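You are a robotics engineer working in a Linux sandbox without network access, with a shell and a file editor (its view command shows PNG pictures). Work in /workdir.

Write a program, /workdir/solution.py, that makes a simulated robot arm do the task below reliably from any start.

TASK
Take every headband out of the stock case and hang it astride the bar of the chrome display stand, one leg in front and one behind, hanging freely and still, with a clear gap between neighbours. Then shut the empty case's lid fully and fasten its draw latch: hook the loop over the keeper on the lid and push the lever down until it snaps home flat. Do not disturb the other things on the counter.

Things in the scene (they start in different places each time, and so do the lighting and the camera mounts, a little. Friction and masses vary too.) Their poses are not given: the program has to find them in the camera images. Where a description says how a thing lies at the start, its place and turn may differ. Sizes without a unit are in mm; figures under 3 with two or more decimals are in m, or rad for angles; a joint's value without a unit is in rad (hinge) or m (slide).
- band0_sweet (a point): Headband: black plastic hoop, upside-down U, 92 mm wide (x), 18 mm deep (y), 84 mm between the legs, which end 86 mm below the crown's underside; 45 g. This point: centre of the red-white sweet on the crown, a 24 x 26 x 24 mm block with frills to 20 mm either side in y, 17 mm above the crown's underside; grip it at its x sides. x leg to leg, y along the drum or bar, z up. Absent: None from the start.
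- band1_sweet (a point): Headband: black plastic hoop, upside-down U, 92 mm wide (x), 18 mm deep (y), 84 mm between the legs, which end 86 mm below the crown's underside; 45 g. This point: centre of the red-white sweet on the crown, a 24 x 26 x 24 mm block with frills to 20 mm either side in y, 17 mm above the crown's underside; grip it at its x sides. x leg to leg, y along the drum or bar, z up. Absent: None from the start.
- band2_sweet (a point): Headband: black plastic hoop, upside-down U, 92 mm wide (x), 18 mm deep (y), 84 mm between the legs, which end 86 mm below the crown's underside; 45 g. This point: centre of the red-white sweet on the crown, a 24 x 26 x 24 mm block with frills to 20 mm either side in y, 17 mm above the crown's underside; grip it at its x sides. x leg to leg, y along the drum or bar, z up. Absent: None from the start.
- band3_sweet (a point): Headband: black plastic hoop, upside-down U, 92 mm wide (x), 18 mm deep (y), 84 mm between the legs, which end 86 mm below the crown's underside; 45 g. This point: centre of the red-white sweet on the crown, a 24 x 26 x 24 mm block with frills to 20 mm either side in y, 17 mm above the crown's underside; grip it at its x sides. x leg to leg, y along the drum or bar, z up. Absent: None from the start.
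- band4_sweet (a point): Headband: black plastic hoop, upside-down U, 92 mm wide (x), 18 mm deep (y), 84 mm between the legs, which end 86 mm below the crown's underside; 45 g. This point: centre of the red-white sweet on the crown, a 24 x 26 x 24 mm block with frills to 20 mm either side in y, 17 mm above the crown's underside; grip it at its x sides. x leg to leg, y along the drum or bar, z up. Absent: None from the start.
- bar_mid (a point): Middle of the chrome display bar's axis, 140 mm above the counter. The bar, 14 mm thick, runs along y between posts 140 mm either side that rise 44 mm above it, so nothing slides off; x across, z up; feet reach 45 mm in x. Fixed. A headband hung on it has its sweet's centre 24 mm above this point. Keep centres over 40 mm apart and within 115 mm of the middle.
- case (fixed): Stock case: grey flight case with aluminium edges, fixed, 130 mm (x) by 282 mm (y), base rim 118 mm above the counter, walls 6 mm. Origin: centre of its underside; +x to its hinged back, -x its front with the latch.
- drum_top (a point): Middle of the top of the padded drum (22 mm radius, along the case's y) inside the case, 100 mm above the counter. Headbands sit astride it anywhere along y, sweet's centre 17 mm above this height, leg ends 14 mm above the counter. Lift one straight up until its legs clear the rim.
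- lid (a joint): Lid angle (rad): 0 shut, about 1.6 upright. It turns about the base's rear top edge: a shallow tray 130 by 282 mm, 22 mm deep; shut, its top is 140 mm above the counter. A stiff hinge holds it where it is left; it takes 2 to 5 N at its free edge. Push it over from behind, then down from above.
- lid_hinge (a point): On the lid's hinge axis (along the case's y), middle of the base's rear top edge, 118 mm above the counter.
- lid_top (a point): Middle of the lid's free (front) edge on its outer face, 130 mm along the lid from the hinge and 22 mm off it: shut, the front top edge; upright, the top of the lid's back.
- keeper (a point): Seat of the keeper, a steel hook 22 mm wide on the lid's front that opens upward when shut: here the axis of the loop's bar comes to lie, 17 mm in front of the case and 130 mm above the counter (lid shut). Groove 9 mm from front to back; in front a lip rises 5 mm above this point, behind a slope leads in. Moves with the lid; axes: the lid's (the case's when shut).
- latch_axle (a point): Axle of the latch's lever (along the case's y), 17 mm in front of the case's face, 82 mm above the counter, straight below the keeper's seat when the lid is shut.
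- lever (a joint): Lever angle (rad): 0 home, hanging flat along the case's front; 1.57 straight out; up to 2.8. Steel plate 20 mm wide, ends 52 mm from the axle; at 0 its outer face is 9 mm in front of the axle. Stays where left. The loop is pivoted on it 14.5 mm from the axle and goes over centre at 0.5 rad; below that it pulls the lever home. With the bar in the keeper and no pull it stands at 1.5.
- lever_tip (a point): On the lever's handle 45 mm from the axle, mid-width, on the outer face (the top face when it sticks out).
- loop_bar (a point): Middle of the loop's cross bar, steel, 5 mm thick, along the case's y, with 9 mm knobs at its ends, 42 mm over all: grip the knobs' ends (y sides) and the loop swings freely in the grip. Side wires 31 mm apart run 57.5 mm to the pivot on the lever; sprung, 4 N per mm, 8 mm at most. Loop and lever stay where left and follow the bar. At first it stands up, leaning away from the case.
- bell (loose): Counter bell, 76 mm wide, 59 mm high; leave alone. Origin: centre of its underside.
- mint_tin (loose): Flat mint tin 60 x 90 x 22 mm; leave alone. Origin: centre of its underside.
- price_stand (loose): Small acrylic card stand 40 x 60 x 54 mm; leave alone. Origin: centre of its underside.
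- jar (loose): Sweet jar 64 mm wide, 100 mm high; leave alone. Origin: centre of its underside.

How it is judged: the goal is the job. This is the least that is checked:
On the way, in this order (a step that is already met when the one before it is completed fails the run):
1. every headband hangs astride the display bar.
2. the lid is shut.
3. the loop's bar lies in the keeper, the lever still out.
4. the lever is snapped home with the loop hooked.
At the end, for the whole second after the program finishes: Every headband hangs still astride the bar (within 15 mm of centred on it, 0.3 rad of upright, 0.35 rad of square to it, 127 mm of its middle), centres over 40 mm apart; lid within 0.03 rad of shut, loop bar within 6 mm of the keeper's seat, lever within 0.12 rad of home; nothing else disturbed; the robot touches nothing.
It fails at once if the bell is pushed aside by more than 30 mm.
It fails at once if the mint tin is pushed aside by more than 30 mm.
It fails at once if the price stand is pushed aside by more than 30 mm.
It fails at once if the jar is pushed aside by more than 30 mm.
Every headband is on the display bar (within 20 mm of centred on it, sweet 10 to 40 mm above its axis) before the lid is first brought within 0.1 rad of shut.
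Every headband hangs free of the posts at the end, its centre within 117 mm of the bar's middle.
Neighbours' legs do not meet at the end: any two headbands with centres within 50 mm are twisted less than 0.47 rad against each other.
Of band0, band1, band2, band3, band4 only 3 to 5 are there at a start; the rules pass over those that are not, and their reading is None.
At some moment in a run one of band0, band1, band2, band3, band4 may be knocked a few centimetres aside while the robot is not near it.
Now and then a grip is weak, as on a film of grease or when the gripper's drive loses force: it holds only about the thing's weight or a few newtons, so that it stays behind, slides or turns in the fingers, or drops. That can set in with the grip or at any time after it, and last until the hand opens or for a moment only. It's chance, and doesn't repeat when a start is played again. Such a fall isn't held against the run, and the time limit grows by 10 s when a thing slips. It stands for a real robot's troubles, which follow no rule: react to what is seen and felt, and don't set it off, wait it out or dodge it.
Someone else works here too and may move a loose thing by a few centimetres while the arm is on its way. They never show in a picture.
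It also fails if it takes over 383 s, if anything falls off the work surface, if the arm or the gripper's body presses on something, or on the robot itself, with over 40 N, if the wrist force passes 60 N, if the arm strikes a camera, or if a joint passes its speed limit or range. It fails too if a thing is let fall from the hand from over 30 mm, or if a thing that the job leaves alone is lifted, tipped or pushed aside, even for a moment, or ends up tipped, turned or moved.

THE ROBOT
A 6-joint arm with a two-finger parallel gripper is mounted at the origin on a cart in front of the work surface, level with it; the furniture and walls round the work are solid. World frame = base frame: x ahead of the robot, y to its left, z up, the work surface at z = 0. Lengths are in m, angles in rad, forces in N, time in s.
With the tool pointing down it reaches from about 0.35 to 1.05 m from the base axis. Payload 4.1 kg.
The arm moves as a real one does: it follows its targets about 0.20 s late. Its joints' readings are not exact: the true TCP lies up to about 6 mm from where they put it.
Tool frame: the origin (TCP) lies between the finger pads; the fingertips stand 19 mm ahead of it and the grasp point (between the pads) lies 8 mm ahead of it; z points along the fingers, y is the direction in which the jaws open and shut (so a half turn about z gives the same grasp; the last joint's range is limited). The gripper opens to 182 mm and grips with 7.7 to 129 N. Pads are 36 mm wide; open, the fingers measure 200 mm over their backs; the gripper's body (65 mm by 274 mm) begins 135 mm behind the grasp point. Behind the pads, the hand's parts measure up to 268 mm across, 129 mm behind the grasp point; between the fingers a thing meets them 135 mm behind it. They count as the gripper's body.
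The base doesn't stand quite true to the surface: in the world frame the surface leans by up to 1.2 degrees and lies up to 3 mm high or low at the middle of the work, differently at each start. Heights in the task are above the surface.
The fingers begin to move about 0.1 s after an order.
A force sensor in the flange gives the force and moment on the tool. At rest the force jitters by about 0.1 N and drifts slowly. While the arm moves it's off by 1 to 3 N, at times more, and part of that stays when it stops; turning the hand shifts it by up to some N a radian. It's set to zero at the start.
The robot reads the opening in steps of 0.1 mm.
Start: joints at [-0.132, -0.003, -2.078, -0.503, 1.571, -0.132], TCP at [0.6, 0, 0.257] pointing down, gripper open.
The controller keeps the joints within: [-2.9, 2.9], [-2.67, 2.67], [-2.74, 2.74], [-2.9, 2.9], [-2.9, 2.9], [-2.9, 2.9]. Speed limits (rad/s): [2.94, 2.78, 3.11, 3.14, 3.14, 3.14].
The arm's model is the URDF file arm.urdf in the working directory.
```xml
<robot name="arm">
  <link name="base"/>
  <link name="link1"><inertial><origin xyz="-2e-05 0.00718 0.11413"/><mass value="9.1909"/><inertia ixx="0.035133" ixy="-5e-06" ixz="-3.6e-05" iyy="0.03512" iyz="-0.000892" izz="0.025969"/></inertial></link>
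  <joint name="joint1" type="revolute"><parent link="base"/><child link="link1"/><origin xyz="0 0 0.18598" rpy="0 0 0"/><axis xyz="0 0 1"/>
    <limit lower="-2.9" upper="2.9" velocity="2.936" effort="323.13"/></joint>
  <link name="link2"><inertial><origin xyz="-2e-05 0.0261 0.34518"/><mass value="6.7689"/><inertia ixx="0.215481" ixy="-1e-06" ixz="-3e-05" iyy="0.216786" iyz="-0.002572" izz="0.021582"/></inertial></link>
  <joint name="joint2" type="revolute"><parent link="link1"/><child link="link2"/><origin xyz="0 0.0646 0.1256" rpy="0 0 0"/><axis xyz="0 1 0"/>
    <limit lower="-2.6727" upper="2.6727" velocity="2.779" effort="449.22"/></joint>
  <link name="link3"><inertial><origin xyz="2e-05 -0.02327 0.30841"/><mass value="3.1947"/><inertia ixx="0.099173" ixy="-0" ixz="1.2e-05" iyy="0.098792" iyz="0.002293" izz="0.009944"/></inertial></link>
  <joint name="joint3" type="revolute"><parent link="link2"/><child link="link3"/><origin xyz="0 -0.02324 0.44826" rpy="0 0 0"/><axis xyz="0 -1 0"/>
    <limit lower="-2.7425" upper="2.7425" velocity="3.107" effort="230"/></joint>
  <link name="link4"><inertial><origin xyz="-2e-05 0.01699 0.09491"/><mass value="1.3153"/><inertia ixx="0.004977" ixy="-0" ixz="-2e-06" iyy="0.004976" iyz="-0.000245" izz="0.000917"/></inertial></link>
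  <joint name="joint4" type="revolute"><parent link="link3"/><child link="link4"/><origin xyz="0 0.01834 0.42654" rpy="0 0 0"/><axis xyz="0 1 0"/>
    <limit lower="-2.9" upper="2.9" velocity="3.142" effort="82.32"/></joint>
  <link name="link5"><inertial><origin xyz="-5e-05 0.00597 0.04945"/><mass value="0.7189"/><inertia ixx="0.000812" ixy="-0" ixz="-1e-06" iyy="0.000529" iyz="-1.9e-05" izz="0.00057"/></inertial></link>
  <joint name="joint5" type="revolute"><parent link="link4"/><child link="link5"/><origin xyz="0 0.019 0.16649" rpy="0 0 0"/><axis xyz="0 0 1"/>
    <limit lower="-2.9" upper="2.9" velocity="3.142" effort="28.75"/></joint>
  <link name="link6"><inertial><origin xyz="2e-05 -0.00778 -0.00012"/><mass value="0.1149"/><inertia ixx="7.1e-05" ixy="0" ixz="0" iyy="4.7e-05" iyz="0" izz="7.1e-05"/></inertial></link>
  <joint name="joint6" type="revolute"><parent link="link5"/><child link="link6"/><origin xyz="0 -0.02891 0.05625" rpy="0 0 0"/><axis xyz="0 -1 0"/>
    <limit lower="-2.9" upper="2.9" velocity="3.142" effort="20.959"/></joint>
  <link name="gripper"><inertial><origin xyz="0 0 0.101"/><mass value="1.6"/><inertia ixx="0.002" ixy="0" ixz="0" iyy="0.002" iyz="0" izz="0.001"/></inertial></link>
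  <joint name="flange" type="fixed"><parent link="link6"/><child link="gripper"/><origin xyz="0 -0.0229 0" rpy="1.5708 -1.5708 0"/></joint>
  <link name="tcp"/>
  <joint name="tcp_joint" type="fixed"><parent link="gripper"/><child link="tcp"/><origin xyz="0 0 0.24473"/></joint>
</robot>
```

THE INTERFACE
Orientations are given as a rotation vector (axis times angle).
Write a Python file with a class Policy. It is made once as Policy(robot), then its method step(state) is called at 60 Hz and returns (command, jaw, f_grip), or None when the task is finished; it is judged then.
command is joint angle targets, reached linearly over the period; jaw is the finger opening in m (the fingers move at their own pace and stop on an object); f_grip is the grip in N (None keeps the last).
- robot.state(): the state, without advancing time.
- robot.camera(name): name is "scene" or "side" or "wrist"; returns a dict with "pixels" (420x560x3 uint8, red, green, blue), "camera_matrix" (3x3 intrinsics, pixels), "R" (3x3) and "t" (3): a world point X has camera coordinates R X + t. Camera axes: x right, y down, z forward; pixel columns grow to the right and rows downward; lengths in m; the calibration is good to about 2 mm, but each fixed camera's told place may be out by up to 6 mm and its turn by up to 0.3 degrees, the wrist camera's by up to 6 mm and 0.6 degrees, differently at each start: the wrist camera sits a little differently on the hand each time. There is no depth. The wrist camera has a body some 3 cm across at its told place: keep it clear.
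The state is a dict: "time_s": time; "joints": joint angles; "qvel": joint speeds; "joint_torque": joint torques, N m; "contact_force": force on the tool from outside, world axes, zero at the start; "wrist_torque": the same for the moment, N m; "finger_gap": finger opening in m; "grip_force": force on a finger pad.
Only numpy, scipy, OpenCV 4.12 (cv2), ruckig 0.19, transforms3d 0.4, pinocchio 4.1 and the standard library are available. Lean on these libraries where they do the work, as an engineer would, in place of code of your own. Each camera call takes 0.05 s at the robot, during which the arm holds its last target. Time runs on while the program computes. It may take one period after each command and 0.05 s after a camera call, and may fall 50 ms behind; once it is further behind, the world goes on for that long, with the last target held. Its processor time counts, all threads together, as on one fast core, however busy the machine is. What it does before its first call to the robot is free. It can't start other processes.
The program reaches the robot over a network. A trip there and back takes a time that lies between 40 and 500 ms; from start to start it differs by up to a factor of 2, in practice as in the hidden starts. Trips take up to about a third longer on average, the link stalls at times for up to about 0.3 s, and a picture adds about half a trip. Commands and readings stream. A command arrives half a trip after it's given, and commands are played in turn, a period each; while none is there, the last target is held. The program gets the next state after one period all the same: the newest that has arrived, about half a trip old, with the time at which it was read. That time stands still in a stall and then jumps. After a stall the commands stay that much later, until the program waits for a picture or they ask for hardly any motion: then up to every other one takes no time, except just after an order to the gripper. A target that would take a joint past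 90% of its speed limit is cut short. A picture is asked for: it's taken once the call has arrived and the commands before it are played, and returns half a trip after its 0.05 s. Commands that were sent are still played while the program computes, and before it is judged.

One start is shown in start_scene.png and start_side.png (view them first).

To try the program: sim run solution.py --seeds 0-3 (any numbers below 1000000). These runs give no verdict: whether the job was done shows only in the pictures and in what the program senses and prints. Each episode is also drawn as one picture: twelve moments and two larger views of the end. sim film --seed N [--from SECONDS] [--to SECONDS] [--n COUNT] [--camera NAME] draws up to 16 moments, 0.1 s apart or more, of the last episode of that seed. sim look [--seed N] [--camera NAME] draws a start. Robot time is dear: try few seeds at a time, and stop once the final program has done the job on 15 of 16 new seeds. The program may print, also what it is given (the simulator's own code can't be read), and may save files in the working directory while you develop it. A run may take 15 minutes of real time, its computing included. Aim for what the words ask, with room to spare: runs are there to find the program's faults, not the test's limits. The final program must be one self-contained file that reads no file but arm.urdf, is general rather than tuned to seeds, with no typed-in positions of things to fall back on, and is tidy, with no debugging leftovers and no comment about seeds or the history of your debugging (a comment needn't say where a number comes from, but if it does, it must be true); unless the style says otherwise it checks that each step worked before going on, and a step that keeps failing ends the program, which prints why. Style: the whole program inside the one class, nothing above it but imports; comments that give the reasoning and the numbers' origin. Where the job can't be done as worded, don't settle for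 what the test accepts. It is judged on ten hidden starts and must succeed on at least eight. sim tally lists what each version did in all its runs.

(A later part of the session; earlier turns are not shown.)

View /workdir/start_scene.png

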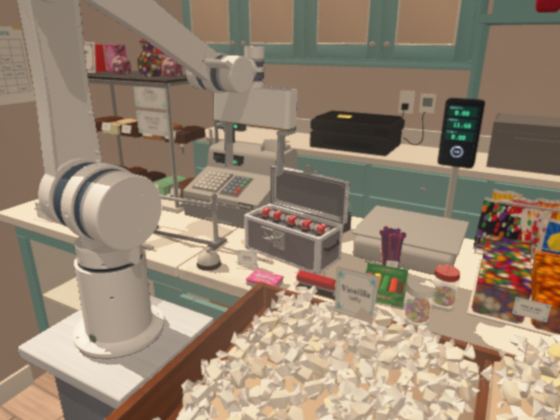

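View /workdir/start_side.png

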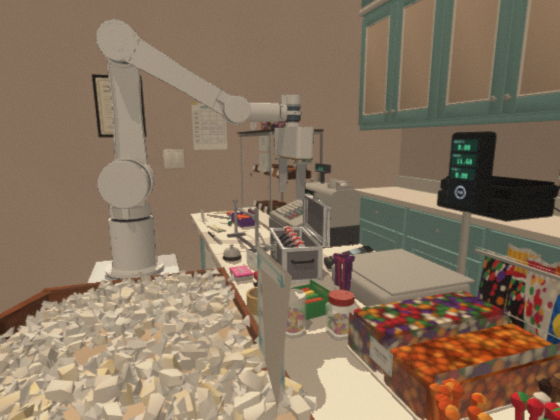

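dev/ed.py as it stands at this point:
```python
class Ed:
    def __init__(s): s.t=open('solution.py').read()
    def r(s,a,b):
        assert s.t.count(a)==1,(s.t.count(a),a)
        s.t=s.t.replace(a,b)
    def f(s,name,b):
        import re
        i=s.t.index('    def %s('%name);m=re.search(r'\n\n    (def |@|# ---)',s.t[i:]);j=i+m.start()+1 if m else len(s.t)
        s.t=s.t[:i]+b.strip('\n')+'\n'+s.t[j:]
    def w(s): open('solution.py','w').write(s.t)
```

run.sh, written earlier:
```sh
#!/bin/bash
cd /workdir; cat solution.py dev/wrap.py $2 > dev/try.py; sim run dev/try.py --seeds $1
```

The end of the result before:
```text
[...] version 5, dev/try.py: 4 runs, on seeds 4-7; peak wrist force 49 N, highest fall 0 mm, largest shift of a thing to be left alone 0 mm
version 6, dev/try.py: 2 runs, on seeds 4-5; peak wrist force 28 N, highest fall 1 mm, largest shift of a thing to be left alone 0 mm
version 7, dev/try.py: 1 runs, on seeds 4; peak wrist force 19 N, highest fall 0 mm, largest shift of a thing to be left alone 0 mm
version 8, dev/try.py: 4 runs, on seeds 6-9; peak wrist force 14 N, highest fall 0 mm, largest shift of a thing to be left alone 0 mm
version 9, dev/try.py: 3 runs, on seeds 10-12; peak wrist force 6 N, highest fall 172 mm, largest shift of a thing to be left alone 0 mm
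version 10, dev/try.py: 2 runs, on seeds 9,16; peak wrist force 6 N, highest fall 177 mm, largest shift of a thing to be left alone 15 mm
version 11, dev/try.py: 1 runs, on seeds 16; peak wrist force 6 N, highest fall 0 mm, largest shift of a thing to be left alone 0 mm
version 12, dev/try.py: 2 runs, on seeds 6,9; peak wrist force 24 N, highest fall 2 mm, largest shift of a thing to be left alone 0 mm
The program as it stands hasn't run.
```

```bash
cd /workdir && sed -n 561,860p solution.py
```

```bash
cd /workdir && sed -n 861,1130p solution.py; awk 'length>122{print FILENAME": "FNR" "length}' solution.py
```

```text
        total, count = np.zeros((2, len(poses)))
        for view in views:
            T = self.to_camera(view, part)
            u = self.project(T, points)
            free = self.lookup(view["free"], u)
            if free.any():
                around = cv2.getRectSubPix(view["value"], (61, 61), tuple(self.project(T, poses[0, :3, 3])))
                lighter = np.maximum(self.lookup(view["value"], u) - np.percentile(around, 4), 0)
                total += (free * np.exp(-lighter / 25)).sum(1)
                count += free.sum(1)
        return total / np.maximum(count, len(hoop) * len(views) / 3)

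    def upright_band(self, view, frame, sweet):
        """Pose and twist of a headband that hangs from `sweet`."""
        twists = np.arange(-.7, .71, .02)
        support = self.hoop_support([view], frame, np.array([self.pose(*sweet, a) for a in twists]), crown_only=True)
        twist = twists[support > support.max() - .03].mean()
        return frame @ self.pose(*sweet, twist), twist

    def triangulate(self, views):
        """Red things of about a sweet's size on which two or more pictures agree."""
        sights = [(k, *self.ray(view, np.eye(4), pixel), size) for k, view in enumerate(views)
                  for pixel, size, _ in self.red_blobs(view)]

        def meet(group):
            across = [np.eye(3) - np.outer(d, d) / (d @ d) for _, _, d, _ in group]
            return np.linalg.lstsq(sum(across), sum(A @ s[1] for A, s in zip(across, group)), rcond=None)[0]

        def agrees(p, eye, d, size):
            depth = (p - eye) @ d / (d @ d)
            return np.linalg.norm(eye + depth * d - p) < .007 and .008 < size * depth < .03

        groups = []
        for i, a in enumerate(sights):
            for b in (b for b in sights[:i] if b[0] != a[0]):
                p = meet([a, b])
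                if -.03 < p[2] < .2 and agrees(p, *a[1:]) and agrees(p, *b[1:]):
                    groups.append({k for k, sight in enumerate(sights) if agrees(p, *sight[1:])})
        points, used = [], set()
        for group in sorted(groups, key=len, reverse=True):
            if not group & used:
                used |= group
                points.append(meet([sights[k] for k in group]))
        return points

    def fallen_band(self, views, sweet):
        """Pose and support of a headband lying anyhow, by random search that narrows step by step.
        The place is refined too, since a frill can hide most of the sweet's red."""
        poses = np.tile(self.pose(*sweet), (4000, 1, 1))
        poses[:, :3, :3] = Rotation.random(len(poses), self.random).as_matrix()
        for spread in (.12, .1, .07, .05, .03, .02, .01, 0):
            support = self.hoop_support(views, np.eye(4), poses) - 2 * np.linalg.norm(poses[:, :3, 3] - sweet, axis=1)
            poses = np.repeat(poses[np.argsort(-support)[:12]], 50, axis=0)
            change = np.tile(np.eye(4), (len(poses), 1, 1))
            change[:, :3, :3] = Rotation.from_rotvec(self.random.normal(0, spread, (len(poses), 3))).as_matrix()
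            change[:, :3, 3] = self.random.normal(0, .04 * spread, (len(poses), 3))
            poses = poses @ change
        return poses[0], support.max()

    def red_from_start(self, point):
        """Whether this is one of the shop's own red things, which the survey already showed."""
        if np.all(np.abs(self.local(self.case, point)[:2]) < (.07, .145)):
            return False
        pixels = [(view, self.project(self.to_camera(view, np.eye(4)), [point])) for view in self.first_views]
        red = [cv2.getRectSubPix(view["red"], (9, 9), tuple(u[0])).any()
               for view, u in pixels if self.lookup(view["free"], u)[0]]
        return 2 * sum(red) >= max(len(red), 1)

    def astride(self, point, frame, height):
        x, y, z = self.local(frame, point)
        return abs(x) < .014 and abs(y) < .135 and abs(z - height) < .008

    def slid(self, before, after, held):
        """How far the sweet has slid towards the fingertips between two pictures."""
        distances = np.arange(0, .016, .001)
        pixels = self.project(self.to_camera(after, self.MOUNT), held[:3, 3] + np.outer(distances, (0, 0, 1)))

        def stripes(view, pixel):
            r, g, _ = cv2.split(cv2.getRectSubPix(view["rgb"], (21, 31), tuple(pixel), patchType=cv2.CV_32F))
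            return (r - g) / (r + g + 10)
        template = stripes(before, pixels[0])
        return distances[np.argmax([cv2.matchTemplate(stripes(after, u), template, cv2.TM_CCOEFF_NORMED) for u in pixels])]

    def swung(self, view, held):
        """The held headband's turn about the jaws' axis, if its legs plainly show one."""
        swings = np.arange(-.9, .91, .03)
        poses = np.array([held @ self.pose(pitch=b, roll=a) for a in swings for b in np.arange(-.08, .09, .02)])
        support = self.hoop_support([view], self.MOUNT, poses).reshape(len(swings), -1).max(1)
        return swings[support.argmax()] if support.max() > max(.55, support[np.abs(swings) < .15].max() + .2) else 0.

    # ---- Planning grips and releases

    @staticmethod
    def block(low, high):
        """Points that fill a box, closer together than a finger is thick."""
        axes = [np.linspace(a, b, int((b - a) / .008) + 2) if b > a else [a] for a, b in zip(low, high)]
        return np.stack(np.meshgrid(*axes), -1).reshape(-1, 3)

    def obstacles(self, stock=()):
        """Points on the case (walls, drum, latch), the lid with its keeper, the stand and other headbands."""
        band = np.vstack([self.hoop(), self.block((-.012, -.013, -.012), (.012, .013, .012))])
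        case = [self.block((x, -.141, .02), (x, .141, .118)) for x in (-.065, -.059, .059, .065)]
        case += [self.block((-.065, y, .02), (.065, y, .118)) for y in (-.141, -.135, .135, .141)]
        case += [self.block((0, -.13, 0), (0, .13, 0)) + (.022 * np.cos(a), 0, .078 + .022 * np.sin(a))
                 for a in np.linspace(0, np.pi, 5)]
        case += [self.block((-.135, -.021, .08), (-.08, .021, .135))] + [band + sweet for sweet in stock]
        lid = [self.block((-.131, -.142, z), (0, .142, z)) for z in (0, .023)]
        lid += [self.block((-.155, -.011, .005), (-.131, .011, .019))]
        stand = [self.block((-.005, -.14, z - .005), (.005, .14, z + .005)) for z in (.003, .14)]
        for y in (-.14, .14):
            stand += [self.block((-.01, y - .01, 0), (.01, y + .01, .184)),
                      self.block((-.045, y - .018, .008), (.045, y + .018, .008))]
        stand += [band + (0, y, self.ON_BAR) for y in self.hung]
        return np.vstack([self.apply(T, np.vstack(points)) for T, points in
                          ((self.case, case), (self.lid_frame(self.lid), lid), (self.stand, stand))])

    def clearance(self, T, points):
        """Least gap from the counter or `points` to the hand, taken as boxes: the fingers' sweep,
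        their carriages (depth estimated from pictures), the body and the camera."""
        p = self.local(T, points)
        p[:, 1] = np.abs(p[:, 1])
        eye, to_case, gaps = self.told_mount[:3, 3], np.linalg.inv(self.case) @ T, []
        for low, high in (((-self.PAD, .012, -self.BODY), (self.PAD, self.BAND_GAP / 2 + .01, self.TIP)),
                          ((-.0325, -.07, -self.BODY), (.0325, self.BAND_GAP / 2 + .047, -.107)),
                          ((-.0325, -.137, -.245), (.0325, .137, -self.BODY)), (eye - .025, eye + .025)):
            corners = list(product((low[0], high[0]), (-high[1], high[1]), (low[2], high[2])))
            gaps += [np.maximum(low - p, p - high).max(1).min(), self.apply(to_case, corners)[:, 2].min() + .002]
        return min(gaps)

    def plan_grip(self, band, points):
        """The plainest grip on a sweet's x sides that leaves 4 mm all round, or None. The hand may
        lean (to miss the lid), shift along the pad (to miss a neighbour or a wall) and swing about
        the jaws' axis (for a headband that has fallen over)."""
        options, now = [], self.target
        for swing, lean, side in product(np.radians(np.arange(-90, 91, 15)), np.arange(-.45, .46, .03), (1, -1)):
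            # The tips go 8 mm past the sweet's centre unless the crown, 14.6 mm below it and
            # 9 mm to either side, is in the way; swung far enough they pass beside the crown.
            past, aside = min(.008, .0146 * np.cos(swing) - .009 * abs(np.sin(swing)) - .001), 0.
            if past < .002:
                past, aside = .007, .006 * np.sign(swing)
            at = (0, 0, self.TIP - past + .012 * abs(lean))
            T = self.hand(band @ self.pose(roll=swing), (0, aside, 0), side * self.ACROSS, lean, at)
            tilt = np.arccos(np.clip(-T[2, 2], -1, 1))
            if tilt < .8:
                options.append((abs(swing) + 2 * abs(lean) + 2 * tilt + .05 * self.line(now, T)[2], T, side, aside))
        for _, T, side, aside in sorted(options, key=lambda option: option[0]):
            if self.reachable(T):
                for shift in (0, -.004, .004, -.008, .008, -.011, .011, -.014, .014):
                    way = [self.raised(T @ self.pose(x=shift * side), z) for z in (0, .04, .1, .2)]
                    if (shift * aside >= 0 and abs(shift + aside) < .015
                            and all(self.clearance(P, points) > .004 for P in way) and self.reachable(*way)):
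                        return way[0]
        return None

    @staticmethod
    def in_hand(band, grip, askew=0.):
        """The headband's pose in the hand once the pads have squared it to within `askew`."""
        held = np.linalg.inv(grip) @ band
        squaring = np.cross(held[:3, 0], (0, np.sign(held[1, 0]), 0))
        angle = np.arcsin(np.linalg.norm(squaring)) + 1e-9
        held[:3, :3] = pin.exp3(squaring / np.sin(angle) * np.clip(angle - askew, 0, angle)) @ held[:3, :3]
        return held

    def slots(self):
        """Places on the bar, far end first so that nothing is carried over a hung headband: up to
        60 mm apart, closing up to 48 mm and away from a safety zone that is in the hand's way."""
        n = self.count - 1
        top = min(.1, .03 * n)
        while top > .048 * n - .103 and self.intrusion(self.hand(self.stand, (0, top, .2), self.ACROSS)) > -.004:
            top -= .002
        return np.linspace(top, max(-.104, top - min(.2, .06 * n)), self.count)

    def free_slot(self):
        """The next slot or, if a knocked headband crowds it, the first place with enough room."""
        planned = self.slots()[min(len(self.hung), self.count - 1)]
        places = np.r_[np.arange(planned, -.109, -.002), np.arange(.108, -.109, -.002)]
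        room = np.abs(places[:, None] - np.r_[self.hung, 1.]).min(1)
        return places[np.minimum(room, .046).argmax()]

    def on_bar(self, y, lean=0., swing=0.):
        """Pose of a headband that touches the bar. One let go leaning rolls back round the bar
        (radii 42 and 7 mm); to end upright it must start 1.2 times its lean round, a little more
        for slip."""
        around = 1.35 * lean
        crown = self.stand @ self.pose(.035 * np.sin(around), y, .14 - .035 * np.cos(around), pitch=-lean)
        return crown @ self.pose(z=.042 + .009 * abs(np.sin(swing)), roll=swing) @ self.pose(z=.017)

    def plan_release(self, held, slot):
        """Hand pose and lean for letting go: as low and as upright as there is room for."""
        points = self.obstacles()
        grips = [self.pose(yaw=yaw) @ np.linalg.inv(held) for yaw in (0, np.pi)]
        grips.sort(key=lambda grip: self.line(self.target, self.on_bar(slot) @ grip)[2])
        for height, grip, lean, most in product(np.arange(.0015, .021, .003), grips, np.arange(0, .61, .03), (1., .8)):
            # The hand slants along the bar by `most` at most; the headband swings down the rest.
            slant = np.arctan2(grip[1, 2], -grip[2, 2])
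            for y in slot + np.array([0, -.002, .002]):
                band = self.on_bar(y, lean, np.clip(slant, -most, most) - slant)
                legs = self.local(self.stand, self.apply(band, self.hoop()))[:, 1]
                T = self.raised(band @ grip, height)
                if (not any(legs.min() - .009 < other < legs.max() + .009 for other in self.hung)
                        and self.reachable(T, self.raised(T, .14)) and self.clearance(T, points) > .001):
                    return T, lean
        raise self.Failed("no room on the bar for the headband in the hand")

    def lifted_off(self, T, lean, height):
        """Above a release, on a line that keeps the bar between leaning legs."""
        return self.pose(*self.stand[:3, 0] * -.5 * lean * height) @ self.raised(T, height)

    # ---- Moving headbands

    def holding(self):
        return .019 < self.state["finger_gap"] < .031

    def take(self, grip):
        self.jaw = self.BAND_GAP
        yield from self.move(self.raised(grip, .07), .2)
        if not ((yield from self.move(self.raised(grip, .025), .07, 8)) and (yield from self.approach(grip, .025, 6))):
            return False
        yield from self.close(15.)
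        return self.holding()

    def release(self):
        """Opens slowly, so that the headband settles between the pads, and backs out."""
        for self.jaw in np.linspace(self.state["finger_gap"], self.BAND_GAP, self.RATE // 2):
            yield
        yield from self.open_to(self.BAND_GAP)
        yield from self.move(self.raised(self.target @ self.pose(z=-.02), .015), .06)

    def lift_out(self, band, grip, gripped):
        """Lifts clear, straightening a leaning hand on the way. A headband that snags or is seen
        sliding out of the fingers is put back for a fresh grip."""
        held = self.in_hand(band, grip)
        loose, square = self.raised(grip, .012), self.raised(band @ np.linalg.inv(held), .045)
        yield from self.take_up(loose)
        if ((yield from self.move(loose, .04, 20)) and (yield from self.move(square, .07, 20))
                and self.holding() and (yield from self.rise(self.TRAVEL, 15))):
            view = self.picture()
            yield from self.wait(.05)
            if self.holding() and self.slid(gripped, view, held) < .0055:
                return True
        if self.state["finger_gap"] > .003:
            yield from self.move(square, .08, 8)
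            yield from self.approach(loose, .03, 8)
        return False

    def hang(self, band, grip, gripped):
        """Carries the held headband to the bar; True if it is then seen hanging there."""
        # Friction can leave the 24 mm sweet a little askew, which shows in the fingers' gap.
        held = self.in_hand(band, grip, (self.state["finger_gap"] - .024) / .02)
        for _ in range(2):
            T, lean = self.plan_release(held, self.free_slot())
            above = self.pose(*self.stand[:3, 1] * -.025) @ self.lifted_off(T, lean, .145)  # the slot is in view
            way = self.local(self.case, np.linspace(self.target[:3, 3], above[:3, 3]))
            if np.any((way[:, 0] > .004) & (np.abs(way[:, 1]) < .17)) or self.line(self.target, above)[2] > 1.:
                yield from self.rise(self.TRAVEL + .08)  # the legs would sweep the open lid
                yield from self.travel(self.raised(above, .08))
            view = yield from self.look(above)
            if not self.holding():
                return False
            sag = self.slid(gripped, view, held)
            held = held @ self.pose(roll=self.swung(view, held))
            own = self.project(self.to_camera(view, self.MOUNT), held[:3, 3])
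            for p in self.sweets_along(view, self.stand, self.ON_BAR):
                if self.hung and np.linalg.norm(p - self.on_plane(view, self.stand, own, self.ON_BAR)) > .025:
                    self.hung[np.abs(np.subtract(self.hung, p[1])).argmin()] = p[1]
            slot = self.free_slot()
            T, lean = self.plan_release(held, slot)
            yield from self.travel(self.lifted_off(T, lean, .135 + sag), .15)
            if (yield from self.move(self.lifted_off(T, lean, .015 + sag), .12, 10)):
                break
            yield from self.move(self.lifted_off(T, lean, .145), .1)
        else:
            raise self.Failed("the headband keeps meeting something on its way down to the bar")
        yield from self.approach(self.lifted_off(T, lean, sag), .02, 4)
        yield from self.release()
        if self.target[2, 2] > -.95:
            yield from self.rise(self.TRAVEL)
        view = yield from self.look(self.aimed(self.stand, (0, slot, self.ON_BAR), .39, self.ACROSS))
        new = [p[1] for p in self.sweets_along(view, self.stand, self.ON_BAR)
               if np.abs(np.r_[self.hung, slot] - p[1]).argmin() == len(self.hung)]
        self.hung += new[-1:]
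        return bool(new)

    def transfer(self, band, grip):
        if self.line(self.target, grip)[2] > .4 or np.linalg.norm((self.target - grip)[:2, 3]) > .09:
            yield from self.travel(self.raised(grip, self.TRAVEL + .02 - grip[2, 3]))
        if (yield from self.take(grip)):
            gripped = self.picture()
            if (yield from self.lift_out(band, grip, gripped)) and (yield from self.hang(band, grip, gripped)):
                return True
        yield from self.open_to(self.BAND_GAP)
        yield from self.rise(self.TRAVEL)
        return False

    def stock_in_case(self):
        self.jaw = .09
        view = yield from self.look(self.aimed(self.case, (-.01, 0, .118), .44, self.ACROSS))
        self.stock = self.sweets_along(view, self.case, self.ON_DRUM)
        return self.stock
```

```text
    def next_in_case(self):
        """Pose and grip of the next headband on the drum, from a fresh picture; or None."""
        for _ in range(2):
            if not (self.stock or (yield from self.stock_in_case())):
                break
            self.jaw = .06
            view = yield from self.look(self.hand(self.case, (0, self.stock[0][1] - .06, self.TRAVEL), self.ACROSS))
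            self.stock = self.sweets_along(view, self.case, self.ON_DRUM)
            for k, sweet in enumerate(self.stock):
                band, others = self.upright_band(view, self.case, sweet)[0], self.stock[:k] + self.stock[k + 1:]
                grip = self.plan_grip(band, self.obstacles(others))
                if grip is not None:
                    self.stock = others
                    return band, grip
        return None

    def find_fallen(self):
        """Counts the headbands anew. Returns pose and grip of one that is neither on the drum nor
        on the bar, or None if all are."""
        self.jaw = .182
        views = []
        for frame, x, y in ((self.case, 0, -.05), (self.case, -.08, .07), (self.stand, .03, -.18),
                            (self.stand, -.03, -.02), (self.stand, 0, .12)):
            views.append((yield from self.look(self.aimed(np.eye(4), self.apply(frame, (x, y, 0)), .66))))
        one, other = ([p[1] for p in self.sweets_along(view, self.stand, self.ON_BAR)] for view in views[3:])
        self.hung = [y for y in one if any(abs(y - same) < .008 for same in other)]
        strays = [p for p in self.triangulate(views) if not (
            self.astride(p, self.stand, self.ON_BAR) or self.astride(p, self.case, self.ON_DRUM) or self.red_from_start(p))]
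        self.stock = [p for p in self.sweets_along(views[0], self.case, self.ON_DRUM)
                      if all(np.linalg.norm((p - self.local(self.case, stray))[:2]) > .02 for stray in strays)]
        if len(self.hung) + len(self.stock) >= self.count:
            return None
        for stray in sorted(strays, key=lambda p: -self.fallen_band(views, p)[1])[:2]:
            close = []
            for yaw, x, y in ((0, 0, .16), (0, 0, -.16), (self.ACROSS, -.1, -.04), (self.ACROSS, .07, .04)):
                close.append((yield from self.look(self.aimed(np.eye(4), stray + (x, y, 0), .55 - stray[2], yaw))))
            for sweet in self.triangulate(close):
                if np.linalg.norm((sweet - stray)[:2]) < .025 and not self.red_from_start(sweet):
                    band, support = self.fallen_band(close, sweet)
                    if support > .5:
                        grip = self.plan_grip(band, self.obstacles(self.stock))
                        if grip is None:
                            raise self.Failed("a headband has fallen where the hand cannot grip it")
                        return band, grip
        if not self.stock:
            raise self.Failed("a headband is missing")
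        return None

    def hang_all(self):
        mishaps, lost = 0, False
        while mishaps < 5:
            if not lost and len(self.hung) >= self.count:
                if not (yield from self.tidy_bar()):
                    mishaps, lost = mishaps + 1, True
                elif (yield from self.stock_in_case()):
                    self.count += len(self.stock)
                else:
                    return
            found = (yield from self.find_fallen()) if lost else None
            if lost and len(self.hung) >= self.count:
                lost = False
                continue
            found = found or (yield from self.next_in_case())
            lost = not (found and (yield from self.transfer(*found)))
            if lost:
                mishaps += 1
                print("A headband did not reach the bar; looking for it")
        raise self.Failed("the headbands could not all be hung")

    def tidy_bar(self):
        """Rehangs whatever is crowded, twisted, off centre or near a post, by limits well inside
        the task's. False if a headband is missing. Of the two pictures the slanted one would show
        a sweet at the wrong height as off centre."""
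        for _ in range(6):
            yield from self.rise(self.TRAVEL)
            self.jaw = .09
            above, views = self.aimed(self.stand, (0, 0, self.ON_BAR), .42, self.ACROSS), []
            for x in (-.07, 0):
                views.append((yield from self.look(self.pose(*self.stand[:3, 0] * x) @ above)))
            slanted, sweets = (self.sweets_along(view, self.stand, self.ON_BAR) for view in views)
            if min(len(sweets), len(slanted)) < self.count:
                return False
            self.count = len(sweets)
            bands, twists = zip(*(self.upright_band(views[1], self.stand, p) for p in sweets))
            x, y, _ = np.transpose(sweets)
            tight = -np.diff(y) < .045
            wrong = np.r_[tight, False] | np.r_[False, tight] | (np.abs(y) > .111) | (np.abs(x) > .01) | (np.abs(twists) > .17)
            if not wrong.any():
                self.hung = list(y)
                print(f"Headbands hang at {np.round(y * 1e3)} mm, within {np.abs(x).max() * 1e3:.0f} mm of centred"
                      f" and {np.abs(twists).max():.2f} rad of square")
                return True
            goals = np.clip(self.slots(), np.r_[y[1:] + .043, -1], np.r_[1, y[:-1] - .043]).clip(-.106, .106)
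            k = np.argmax(np.abs(goals - y) + wrong * (.003 + np.abs(x) + .1 * np.abs(twists)))
            self.hung = list(np.delete(y, k))
            yield from self.rehang(bands[k], goals[k])
        raise self.Failed("the headbands will not stay spaced on the bar")

    def rehang(self, band, slot):
        print("Moving a headband that hangs out of place")
        grip = self.plan_grip(band, self.obstacles())
        if grip is None:
            raise self.Failed("no room to grip a headband that hangs out of place")
        yield from self.travel(self.raised(grip, .08))
        if (yield from self.take(grip)):
            yield from self.approach(self.raised(grip, .008), .025, 15)
            T, _ = self.plan_release(self.in_hand(band, grip, (self.state["finger_gap"] - .024) / .02), slot)
            if self.holding() and self.line(grip, T)[2] < 1.:
                yield from self.approach(self.raised(T, .007), .025, 15)
                yield from self.approach(T, .025, 15)
        yield from self.release()

    # ---- The lid

    def shut_lid(self):
        """The shut fingers' edge follows a point of the lid, 110 mm from the hinge, round to the
        stop. The height at which the stop is felt shows whether the lid is down."""
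        at = (-self.PAD, 0, self.TIP)
        start = self.lid + .18

        def pusher(angle):
            return self.hand(self.case, self.local(self.case, self.apply(self.lid_frame(angle), (-.11, 0, .022))), at=at)
        self.jaw = 0.
        for _ in range(3):
            yield from self.rise(self.TRAVEL)
            yield from self.travel(self.raised(pusher(start), self.TRAVEL - pusher(start)[2, 3]))
            if not (yield from self.approach(pusher(start), .08, 8)):
                start += .1
                continue
            rest = yield from self.wait(.2)
            swung = yield from self.follow(lambda s: pusher(start + s * (.025 - start)), 2.5 * start, 20, 1.)
            stopped = not swung or (yield from self.press(-self.case[:3, 2], rest))
            proud = self.local(self.case, self.apply(self.touched, at))[2] - .14
            yield from self.move(self.raised(self.target, .06), .08)
            if stopped and abs(proud) < .003:
                print(f"Lid shut: its stop was felt {proud * 1e3:+.1f} mm from where expected")
                self.est[self.CASE][2] += proud
                self.lid = 0.
                return
        raise self.Failed("the lid does not shut")

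    # ---- The latch (all in the case's frame)

    def lever_angle(self, bar):
        """Where the lever stands for a slack loop with its bar at `bar`; over centre is 0.5 rad."""
        d = bar - self.AXLE
        reach = np.linalg.norm(d, axis=-1)
        opening = np.arccos(np.clip((reach ** 2 + self.CRANK ** 2 - self.LOOP ** 2) / (2 * reach * self.CRANK), -1, 1))
        return .5 + np.pi - np.arctan2(-d[..., 0], d[..., 2]) - opening

    def on_lever(self, angle, along, out=0.):
        return self.AXLE + np.stack([-along * np.sin(angle) - out * np.cos(angle), 0 * angle,
                                     out * np.sin(angle) - along * np.cos(angle)], -1)

    def loop_samples(self, bars, levers):
        """Edge samples of the loop for each place of its bar: bar, knobs, side wires and the
        upper halves of the knobs' rims, which keep the keeper's edges from passing for the bar."""
        wire = self.on_lever(levers - .5, self.CRANK) - bars
        ones = np.ones((len(bars), 1))
        along, across = wire / np.linalg.norm(wire, axis=1, keepdims=True), ones * (0, 1, 0)
        rods = [(bars + (0, y, 0), across, .0025) for y in (-.012, -.004, .004, .012)]
        rods += [(bars + (0, y, 0), across, .0045) for y in (-.019, -.017, .017, .019)]
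        rods += [(bars + (0, y, 0) + s * wire, along, .002) for y in (-.0155, .0155) for s in (.15, .35, .55, .75)]
        rows = [np.c_[p, d, ones * (side * radius, 0)] for p, d, radius in rods for side in (-1, 1)]
        rows += [np.c_[bars + (.0045 * np.sin(a), y, .0045 * np.cos(a)), ones * (np.cos(a), 0, -np.sin(a), 0, 0)]
                 for y in (-.021, -.016, .016, .021) for a in np.linspace(-1.5, 1.5, 7)]
        return np.stack(rows, 1)

    def locate_loop(self, views, lever_home):
        """Tries every place the linkage lets the bar be, by 1 mm and then by 0.25 mm."""
        bars = np.mgrid[-.16:-.07:.001, 0:1, .04:.156:.001].reshape(3, -1).T
        bars = bars[np.abs(np.linalg.norm(bars - self.AXLE, axis=1) - self.LOOP) < self.CRANK + .001]
        for _ in range(2):
            levers = np.zeros(len(bars)) if lever_home else self.lever_angle(bars)
            best = bars[self.edge_support(views, self.case, self.loop_samples(bars, levers)).argmax()]
            bars = best + np.mgrid[-4:5, 0:1, -4:5].reshape(3, -1).T * .00025
        return best

    def find_loop(self, lever_home=False):
        """The loop's bar, from four sides: grey steel can vanish against any one background."""
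        yield from self.rise(.21)
        self.jaw = .07
        views = []
        for roll, lean in ((.45, -.1), (0, -.6), (-.45, -.1), (0, 0)):
            frame = self.case @ self.pose(-.105, 0, .125, roll=roll)
            views.append((yield from self.look(self.aimed(frame, (0, 0, 0), .32, 0, lean))))
        return self.locate_loop(views, lever_home)

    def seated(self, bar):
        """In the groove: behind the lip and below its top."""
        return abs(bar[0] - self.SEAT[0]) < .005 and -.0035 < bar[2] - self.SEAT[2] < .005

    def hook_loop(self, bar):
        """Takes the loop by its knobs, swings it over the lip and lowers it into the groove. The
        bar's places are given by bearing (from straight up) and reach from the axle."""
        at = (.008, 0, .01)  # knobs near the pads' edge, which thus stays 7 mm off the case
        over = .061          # 13 mm above the seat; lip and bar need 7.5
        side = 0.

        def holder(bearing, reach):
            return self.hand(self.case, self.AXLE + (-reach * np.sin(bearing), side, reach * np.cos(bearing)), at=at)
        d = bar - self.AXLE
        bearing, reach = np.arctan2(-d[0], d[2]), np.linalg.norm(d)
        # Coming in along the swing makes the joints reverse now, not once the loop ties the hand.
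        run_up = holder(bearing + .12, reach)
        self.jaw = .06
        yield from self.move(self.raised(run_up, .045), .12)
        yield from self.take_up(run_up)
        if (yield from self.move(run_up, .03, 6)) and (yield from self.approach(holder(bearing, reach), .012, 6)):
            rest = yield from self.wait(.2)
            if abs((yield from self.close(12.)) - .042) < .004:
                # The loop cannot move sideways: give way to it, 1 mm for 15 N.
                side = np.clip(((yield from self.wait(.3)) - rest) @ self.case[:3, 1] / 15e3, -.002, .002)
                if bearing > .4:    # well in front of the keeper
                    way = [(.35, over)]
                elif reach > .047:  # on top of it
                    way = [(bearing, over)]
                else:               # under it
                    way = [(.35, reach), (.35, over)]
                way = np.array([(bearing, reach)] + way + [(.015, over)])
                for a, b in zip(way, way[1:]):
                    duration = np.linalg.norm((b - a) * (over, 2)) / .02
                    if not (yield from self.follow(lambda s: holder(*a + s * (b - a)), duration, 20, .4, rest)):
                        break
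                else:
                    seat = holder(.02, .049)  # 1 mm to the front, as the hand strays back when it turns down
                    yield from self.settle()
                    for _ in range(2):
                        yield from self.take_up(seat)
                    yield from self.approach(seat, .005, 12)
            yield from self.open_to(.06)
        away = self.raised(self.pose(*self.case[:3, 0] * -.005) @ self.target, .03)
        yield from self.take_up(away)
        yield from self.move(away, .06)

    def push_lever(self):
        """The shut fingers' back follows the lever round, 35 mm from the axle so as to stay near
        the case and above the things on the counter. True if it is then felt lying flat."""
        at = (0, .009, self.TIP)
        start = np.pi / 2

        def pusher(angle):
            lean = np.interp(angle, (.2, 1.), (.08, 0))  # keeps the fingers off the keeper at the end
            return self.hand(self.case, self.on_lever(angle, .035, .009), self.ACROSS, lean, at)
        self.jaw = 0.
        yield from self.travel(self.raised(pusher(start), .1))
        clear = yield from self.approach(self.raised(pusher(start), .025), .08, 10)
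        rest = yield from self.wait(.2)
        stopped = (clear and (yield from self.move(pusher(start), .025, 20, rest))
                   and (yield from self.follow(lambda s: pusher(start + s * (.06 - start)), 4., 25, .5, rest))
                   and (yield from self.press(self.case[:3, 0], rest)))
        proud = self.on_lever(0., .035, .009)[0] - self.local(self.case, self.apply(self.touched, at))[0]
        yield from self.move(self.raised(self.pose(*self.case[:3, 0] * -.015) @ self.target, .02), .03)
        yield from self.rise(.21)
        return stopped and proud < .003

    def fasten_latch(self):
        bar = yield from self.find_loop()
        for _ in range(4):
            if not self.seated(bar):
                yield from self.hook_loop(bar)
                bar = yield from self.find_loop()
            if self.seated(bar):
                home = yield from self.push_lever()
                bar = yield from self.find_loop(home)
                if home and self.seated(bar):
                    print(f"Lever home, loop's bar {np.linalg.norm(bar - self.SEAT) * 1e3:.1f} mm from the keeper's seat")
                    return
            print("The latch is not fast yet")
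        raise self.Failed("the latch could not be fastened")
solution.py: 642 123
solution.py: 888 124
solution.py: 947 127
```

```bash
cd /workdir && cat > /tmp/e.py <<'EOF'
import sys; sys.path.insert(0,'dev')
from ed import Ed
e=Ed()
e.r("""        return distances[np.argmax([cv2.matchTemplate(stripes(after, u), template, cv2.TM_CCOEFF_NORMED) for u in pixels])]
""","""        likeness = [cv2.matchTemplate(stripes(after, u), template, cv2.TM_CCOEFF_NORMED) for u in pixels]
        return distances[np.argmax(likeness)]
""")
e.r("""        strays = [p for p in self.triangulate(views) if not (
            self.astride(p, self.stand, self.ON_BAR) or self.astride(p, self.case, self.ON_DRUM) or self.red_from_start(p))]
""","""        strays = [p for p in self.triangulate(views) if not self.red_from_start(p)
                  and not self.astride(p, self.stand, self.ON_BAR) and not self.astride(p, self.case, self.ON_DRUM)]
""")
e.r("""            wrong = np.r_[tight, False] | np.r_[False, tight] | (np.abs(y) > .111) | (np.abs(x) > .01) | (np.abs(twists) > .17)
""","""            crowded = np.r_[tight, False] | np.r_[False, tight]
            wrong = crowded | (np.abs(y) > .111) | (np.abs(x) > .01) | (np.abs(twists) > .17)
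""")
e.w()
EOF
python3 /tmp/e.py; time dev/run.sh 22,24,25
```

```text
seed 22: ran (223.81 s, 3.19 s of it while the program computed)
  peaks (forces smoothed over 0.04 s; joint_speed as a share of its limit): {'wrist_N': 18.86, 'joint_speed': 0.53}
  printed:
    3 headbands in the case, lid open 1.61 rad
    A headband did not reach the bar; looking for it
    Headbands hang at [ 58.  -2. -61.] mm, within 2 mm of centred and 0.01 rad of square
    Lid shut: its stop was felt +0.4 mm from where expected
    Lever home, loop's bar 2.3 mm from the keeper's seat
    Headbands hang at [ 58.  -2. -61.] mm, within 2 mm of centred and 0.01 rad of square
    Done
    PEAKS [(20.6, 93.9, 'hang_all/transfer/lift_out/approach'), (14.3, 153.2417, 'shut_lid/move/follow/glide')]
    data/r_542144.pkl [   0.5   -0.9    0.3    6.8   -2.7   -0.9    0.     0.9   -2.5    4.5    1.1    9.4    6.1   -4.6  542.9 -144.5   -2.   -49.8  507.8  252.6   -3.5 -177.4]
seed 24: ran (246.11 s, 3.22 s of it while the program computed)
  peaks (forces smoothed over 0.04 s; joint_speed as a share of its limit): {'wrist_N': 25.24, 'joint_speed': 0.53}; upsets: ['band2 knocked at 36.2 s']
  printed:
    4 headbands in the case, lid open 1.59 rad
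    Headbands hang at [  40.   -8.  -56. -104.] mm, within 4 mm of centred and 0.04 rad of square
    Lid shut: its stop was felt +0.7 mm from where expected
    The latch is not fast yet
    Lever home, loop's bar 3.1 mm from the keeper's seat
    Headbands hang at [  40.   -8.  -56. -104.] mm, within 4 mm of centred and 0.03 rad of square
    Done
    PEAKS [(14.0, 143.9417, 'shut_lid/move/follow/glide'), (13.9, 144.0, 'shut_lid/move/follow/glide'), (10.0, 166.1917, 'fasten_latch/hook_loop/take_up/settle'), (25.6, 169.8333, 'fasten_latch/hook_loop/approach/settle'), (10.2, 226.0833, 'fasten_latch/push_lever/move/follow')]
    data/r_555171.pkl [   5.     5.8    2.     6.4    2.8    0.4   -0.     1.6   -2.7    3.5    1.2    9.6  -14.4   16.5  555.  -171.4    1.   -32.3  507.3  307.     8.6 -142. ]
seed 25: ran (245.38 s, 3.42 s of it while the program computed)
  peaks (forces smoothed over 0.04 s; joint_speed as a share of its limit): {'wrist_N': 32.39, 'joint_speed': 0.52}
  printed:
    5 headbands in the case, lid open 1.59 rad
    Headbands hang at [  88.   40.   -9.  -56. -103.] mm, within 3 mm of centred and 0.03 rad of square
    Lid shut: its stop was felt +0.4 mm from where expected
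    Lever home, loop's bar 2.5 mm from the keeper's seat
    Headbands hang at [  88.   40.   -9.  -56. -103.] mm, within 3 mm of centred and 0.03 rad of square
    Done
    PEAKS [(34.1, 146.4917, 'hang_all/transfer/hang/approach'), (14.1, 172.5917, 'shut_lid/move/follow/glide'), (10.3, 215.4667, 'fasten_latch/push_lever/move/follow'), (10.0, 226.1667, 'fasten_latch/push_lever/move/follow')]
    data/r_537232.pkl [   4.1   -2.2    2.6    7.7    4.9   -1.1   -0.     0.8   -2.7    4.1    0.7    8.9   13.4   -7.2  537.9 -232.1    0.1 -219.3  497.2  246.6   -1.3 -104.5]
seed 22 drawn, picture: /workdir/pics/film_28_22.png
seed 24 drawn, picture: /workdir/pics/film_28_24.png
seed 25 drawn, picture: /workdir/pics/film_28_25.png
3 run

real	4m7.280s
user	0m0.043s
sys	0m0.008s
```

View /workdir/pics/film_28_25.png

```bash
cd /workdir && cat dev/lib.py; ls data/*.pkl
```

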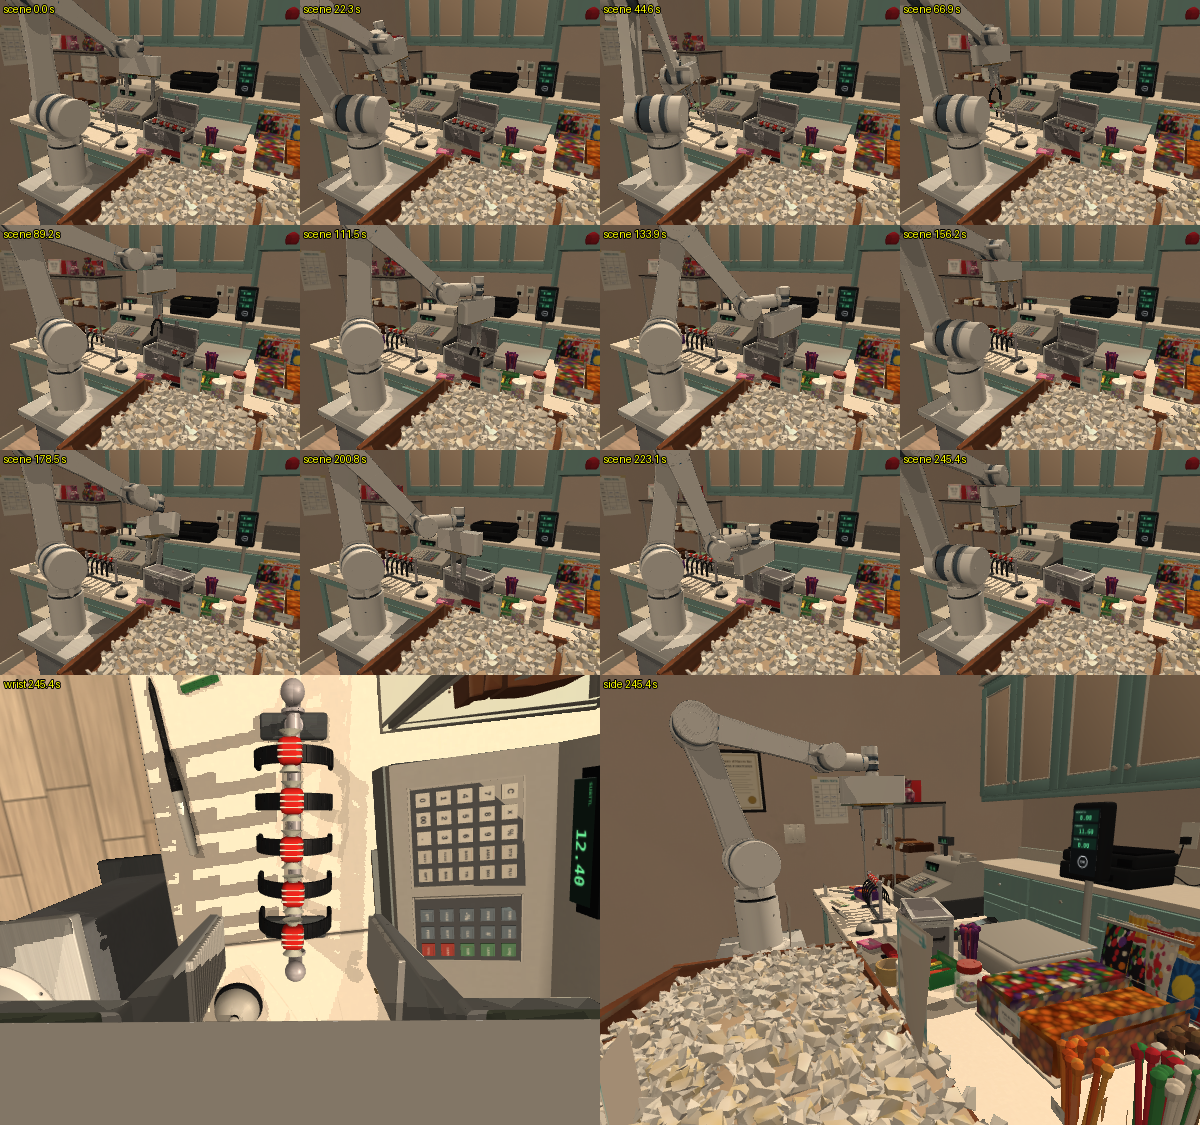

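```text
import pickle,cv2,sys,time,numpy as np
sys.path[:0]=['dev','.'];from mont import mont;from solution import *
np.set_printoptions(precision=1,suppress=True,linewidth=190);cv2.setNumThreads(1)
def load(f):
    V,L,d=pickle.load(open(f,'rb'))
    class R:
        def state(s): return L[0][0]
        def camera(s,n): return V[0]['shot']
    s=Policy(R());s.__dict__.update(d);W=[]
    for v in V: s.q=v['q'];W.append(s.make_view(v['shot'],v['gap']));W[-1].update(who=v['who'],t=v['t'])
    return s,W,L
def trace(s,L,a,b,n=6):
    for st,q,j,w in [l for l in L if a<=l[0]['time_s']<=b][::n]:
        s.q=q;s.state=st;C=np.linalg.inv(s.case)
        print('%.2f'%st['time_s'],(C@s.target)[:3,3]*1e3,(C@s.reached)[:3,3]*1e3,C[:3,:3]@st['contact_force'],'%.1f %.1f'%(st['finger_gap']*1e3,st['grip_force']),w)
def latch(s,Ws,bars=None):
    ims=[]
    for i,w in enumerate(Ws):
        T=s.to_camera(w,s.CASE);c=s.project(T,(-.098,0,.12)).astype(int)-52
        im=cv2.resize((255*(w['rgb'][c[1]:c[1]+104,c[0]:c[0]+104]/255)**.7).astype('u1'),None,fx=4,fy=4,interpolation=cv2.INTER_CUBIC)
        for b,col in ((s.SEAT,(0,0,255)),)+(((bars[i//4],(255,0,0)),) if bars is not None else ()):
            for y in (-.021,0,.021): cv2.circle(im,tuple(((s.project(T,b+(0,y,0))-c)*4+2).astype(int)),2,col,-1)
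        ims.append(im)
    return ims
def overlay(s,v,f=2):
    im=cv2.resize(v['rgb'][:340],None,fx=f,fy=f,interpolation=cv2.INTER_CUBIC)
    for part,sm in ((s.CASE,s.sample(s.case_edges(),.012)),(s.STAND,s.sample(s.stand_edges(),.012)),(s.MOUNT,s.sample(s.pad_edges(v['gap']),.005))):
        p,u,n=s.match_edges(v,part,sm,2)
        for a in u: cv2.circle(im,tuple((a*f+f/2).astype(int)),1,(0,255,0),-1)
        for a in s.edge_pixels(s.to_camera(v,part),sm)[1]: cv2.circle(im,tuple((a*f+f/2).astype(int)),1,(255,0,0),-1)
    return im
def fallen(s,V,near):
    p=min(s.triangulate(V),key=lambda p:np.linalg.norm(p-near));B,u=s.free_band(V,p);ims=[];print(p*1e3,u)
    for w in V:
        T=s.to_camera(w,np.eye(4));c=s.project(T,p)
        im=cv2.resize(cv2.getRectSubPix(w['rgb'],(220,220),tuple(c)),None,fx=2,fy=2)
        for a in s.project(T,s.apply(B,s.hoop())): cv2.circle(im,tuple(((a-c+110)*2).astype(int)),1,(0,255,0),-1)
        for _,z,h in s.red_blobs(w): cv2.polylines(im,[((h-c+110)*2).astype(int)],True,(0,255,255))
        ims.append(im)
    return ims
data/r_535176.pkl
data/r_537232.pkl
data/r_538198.pkl
data/r_540171.pkl
data/r_541180.pkl
data/r_542144.pkl
data/r_548200.pkl
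data/r_554204.pkl
data/r_555171.pkl
data/r_557150.pkl
data/r_557183.pkl
data/r_557211.pkl
data/r_557213.pkl
data/r_557226.pkl
data/r_561174.pkl
data/s_36187.pkl
data/s_37431.pkl
```

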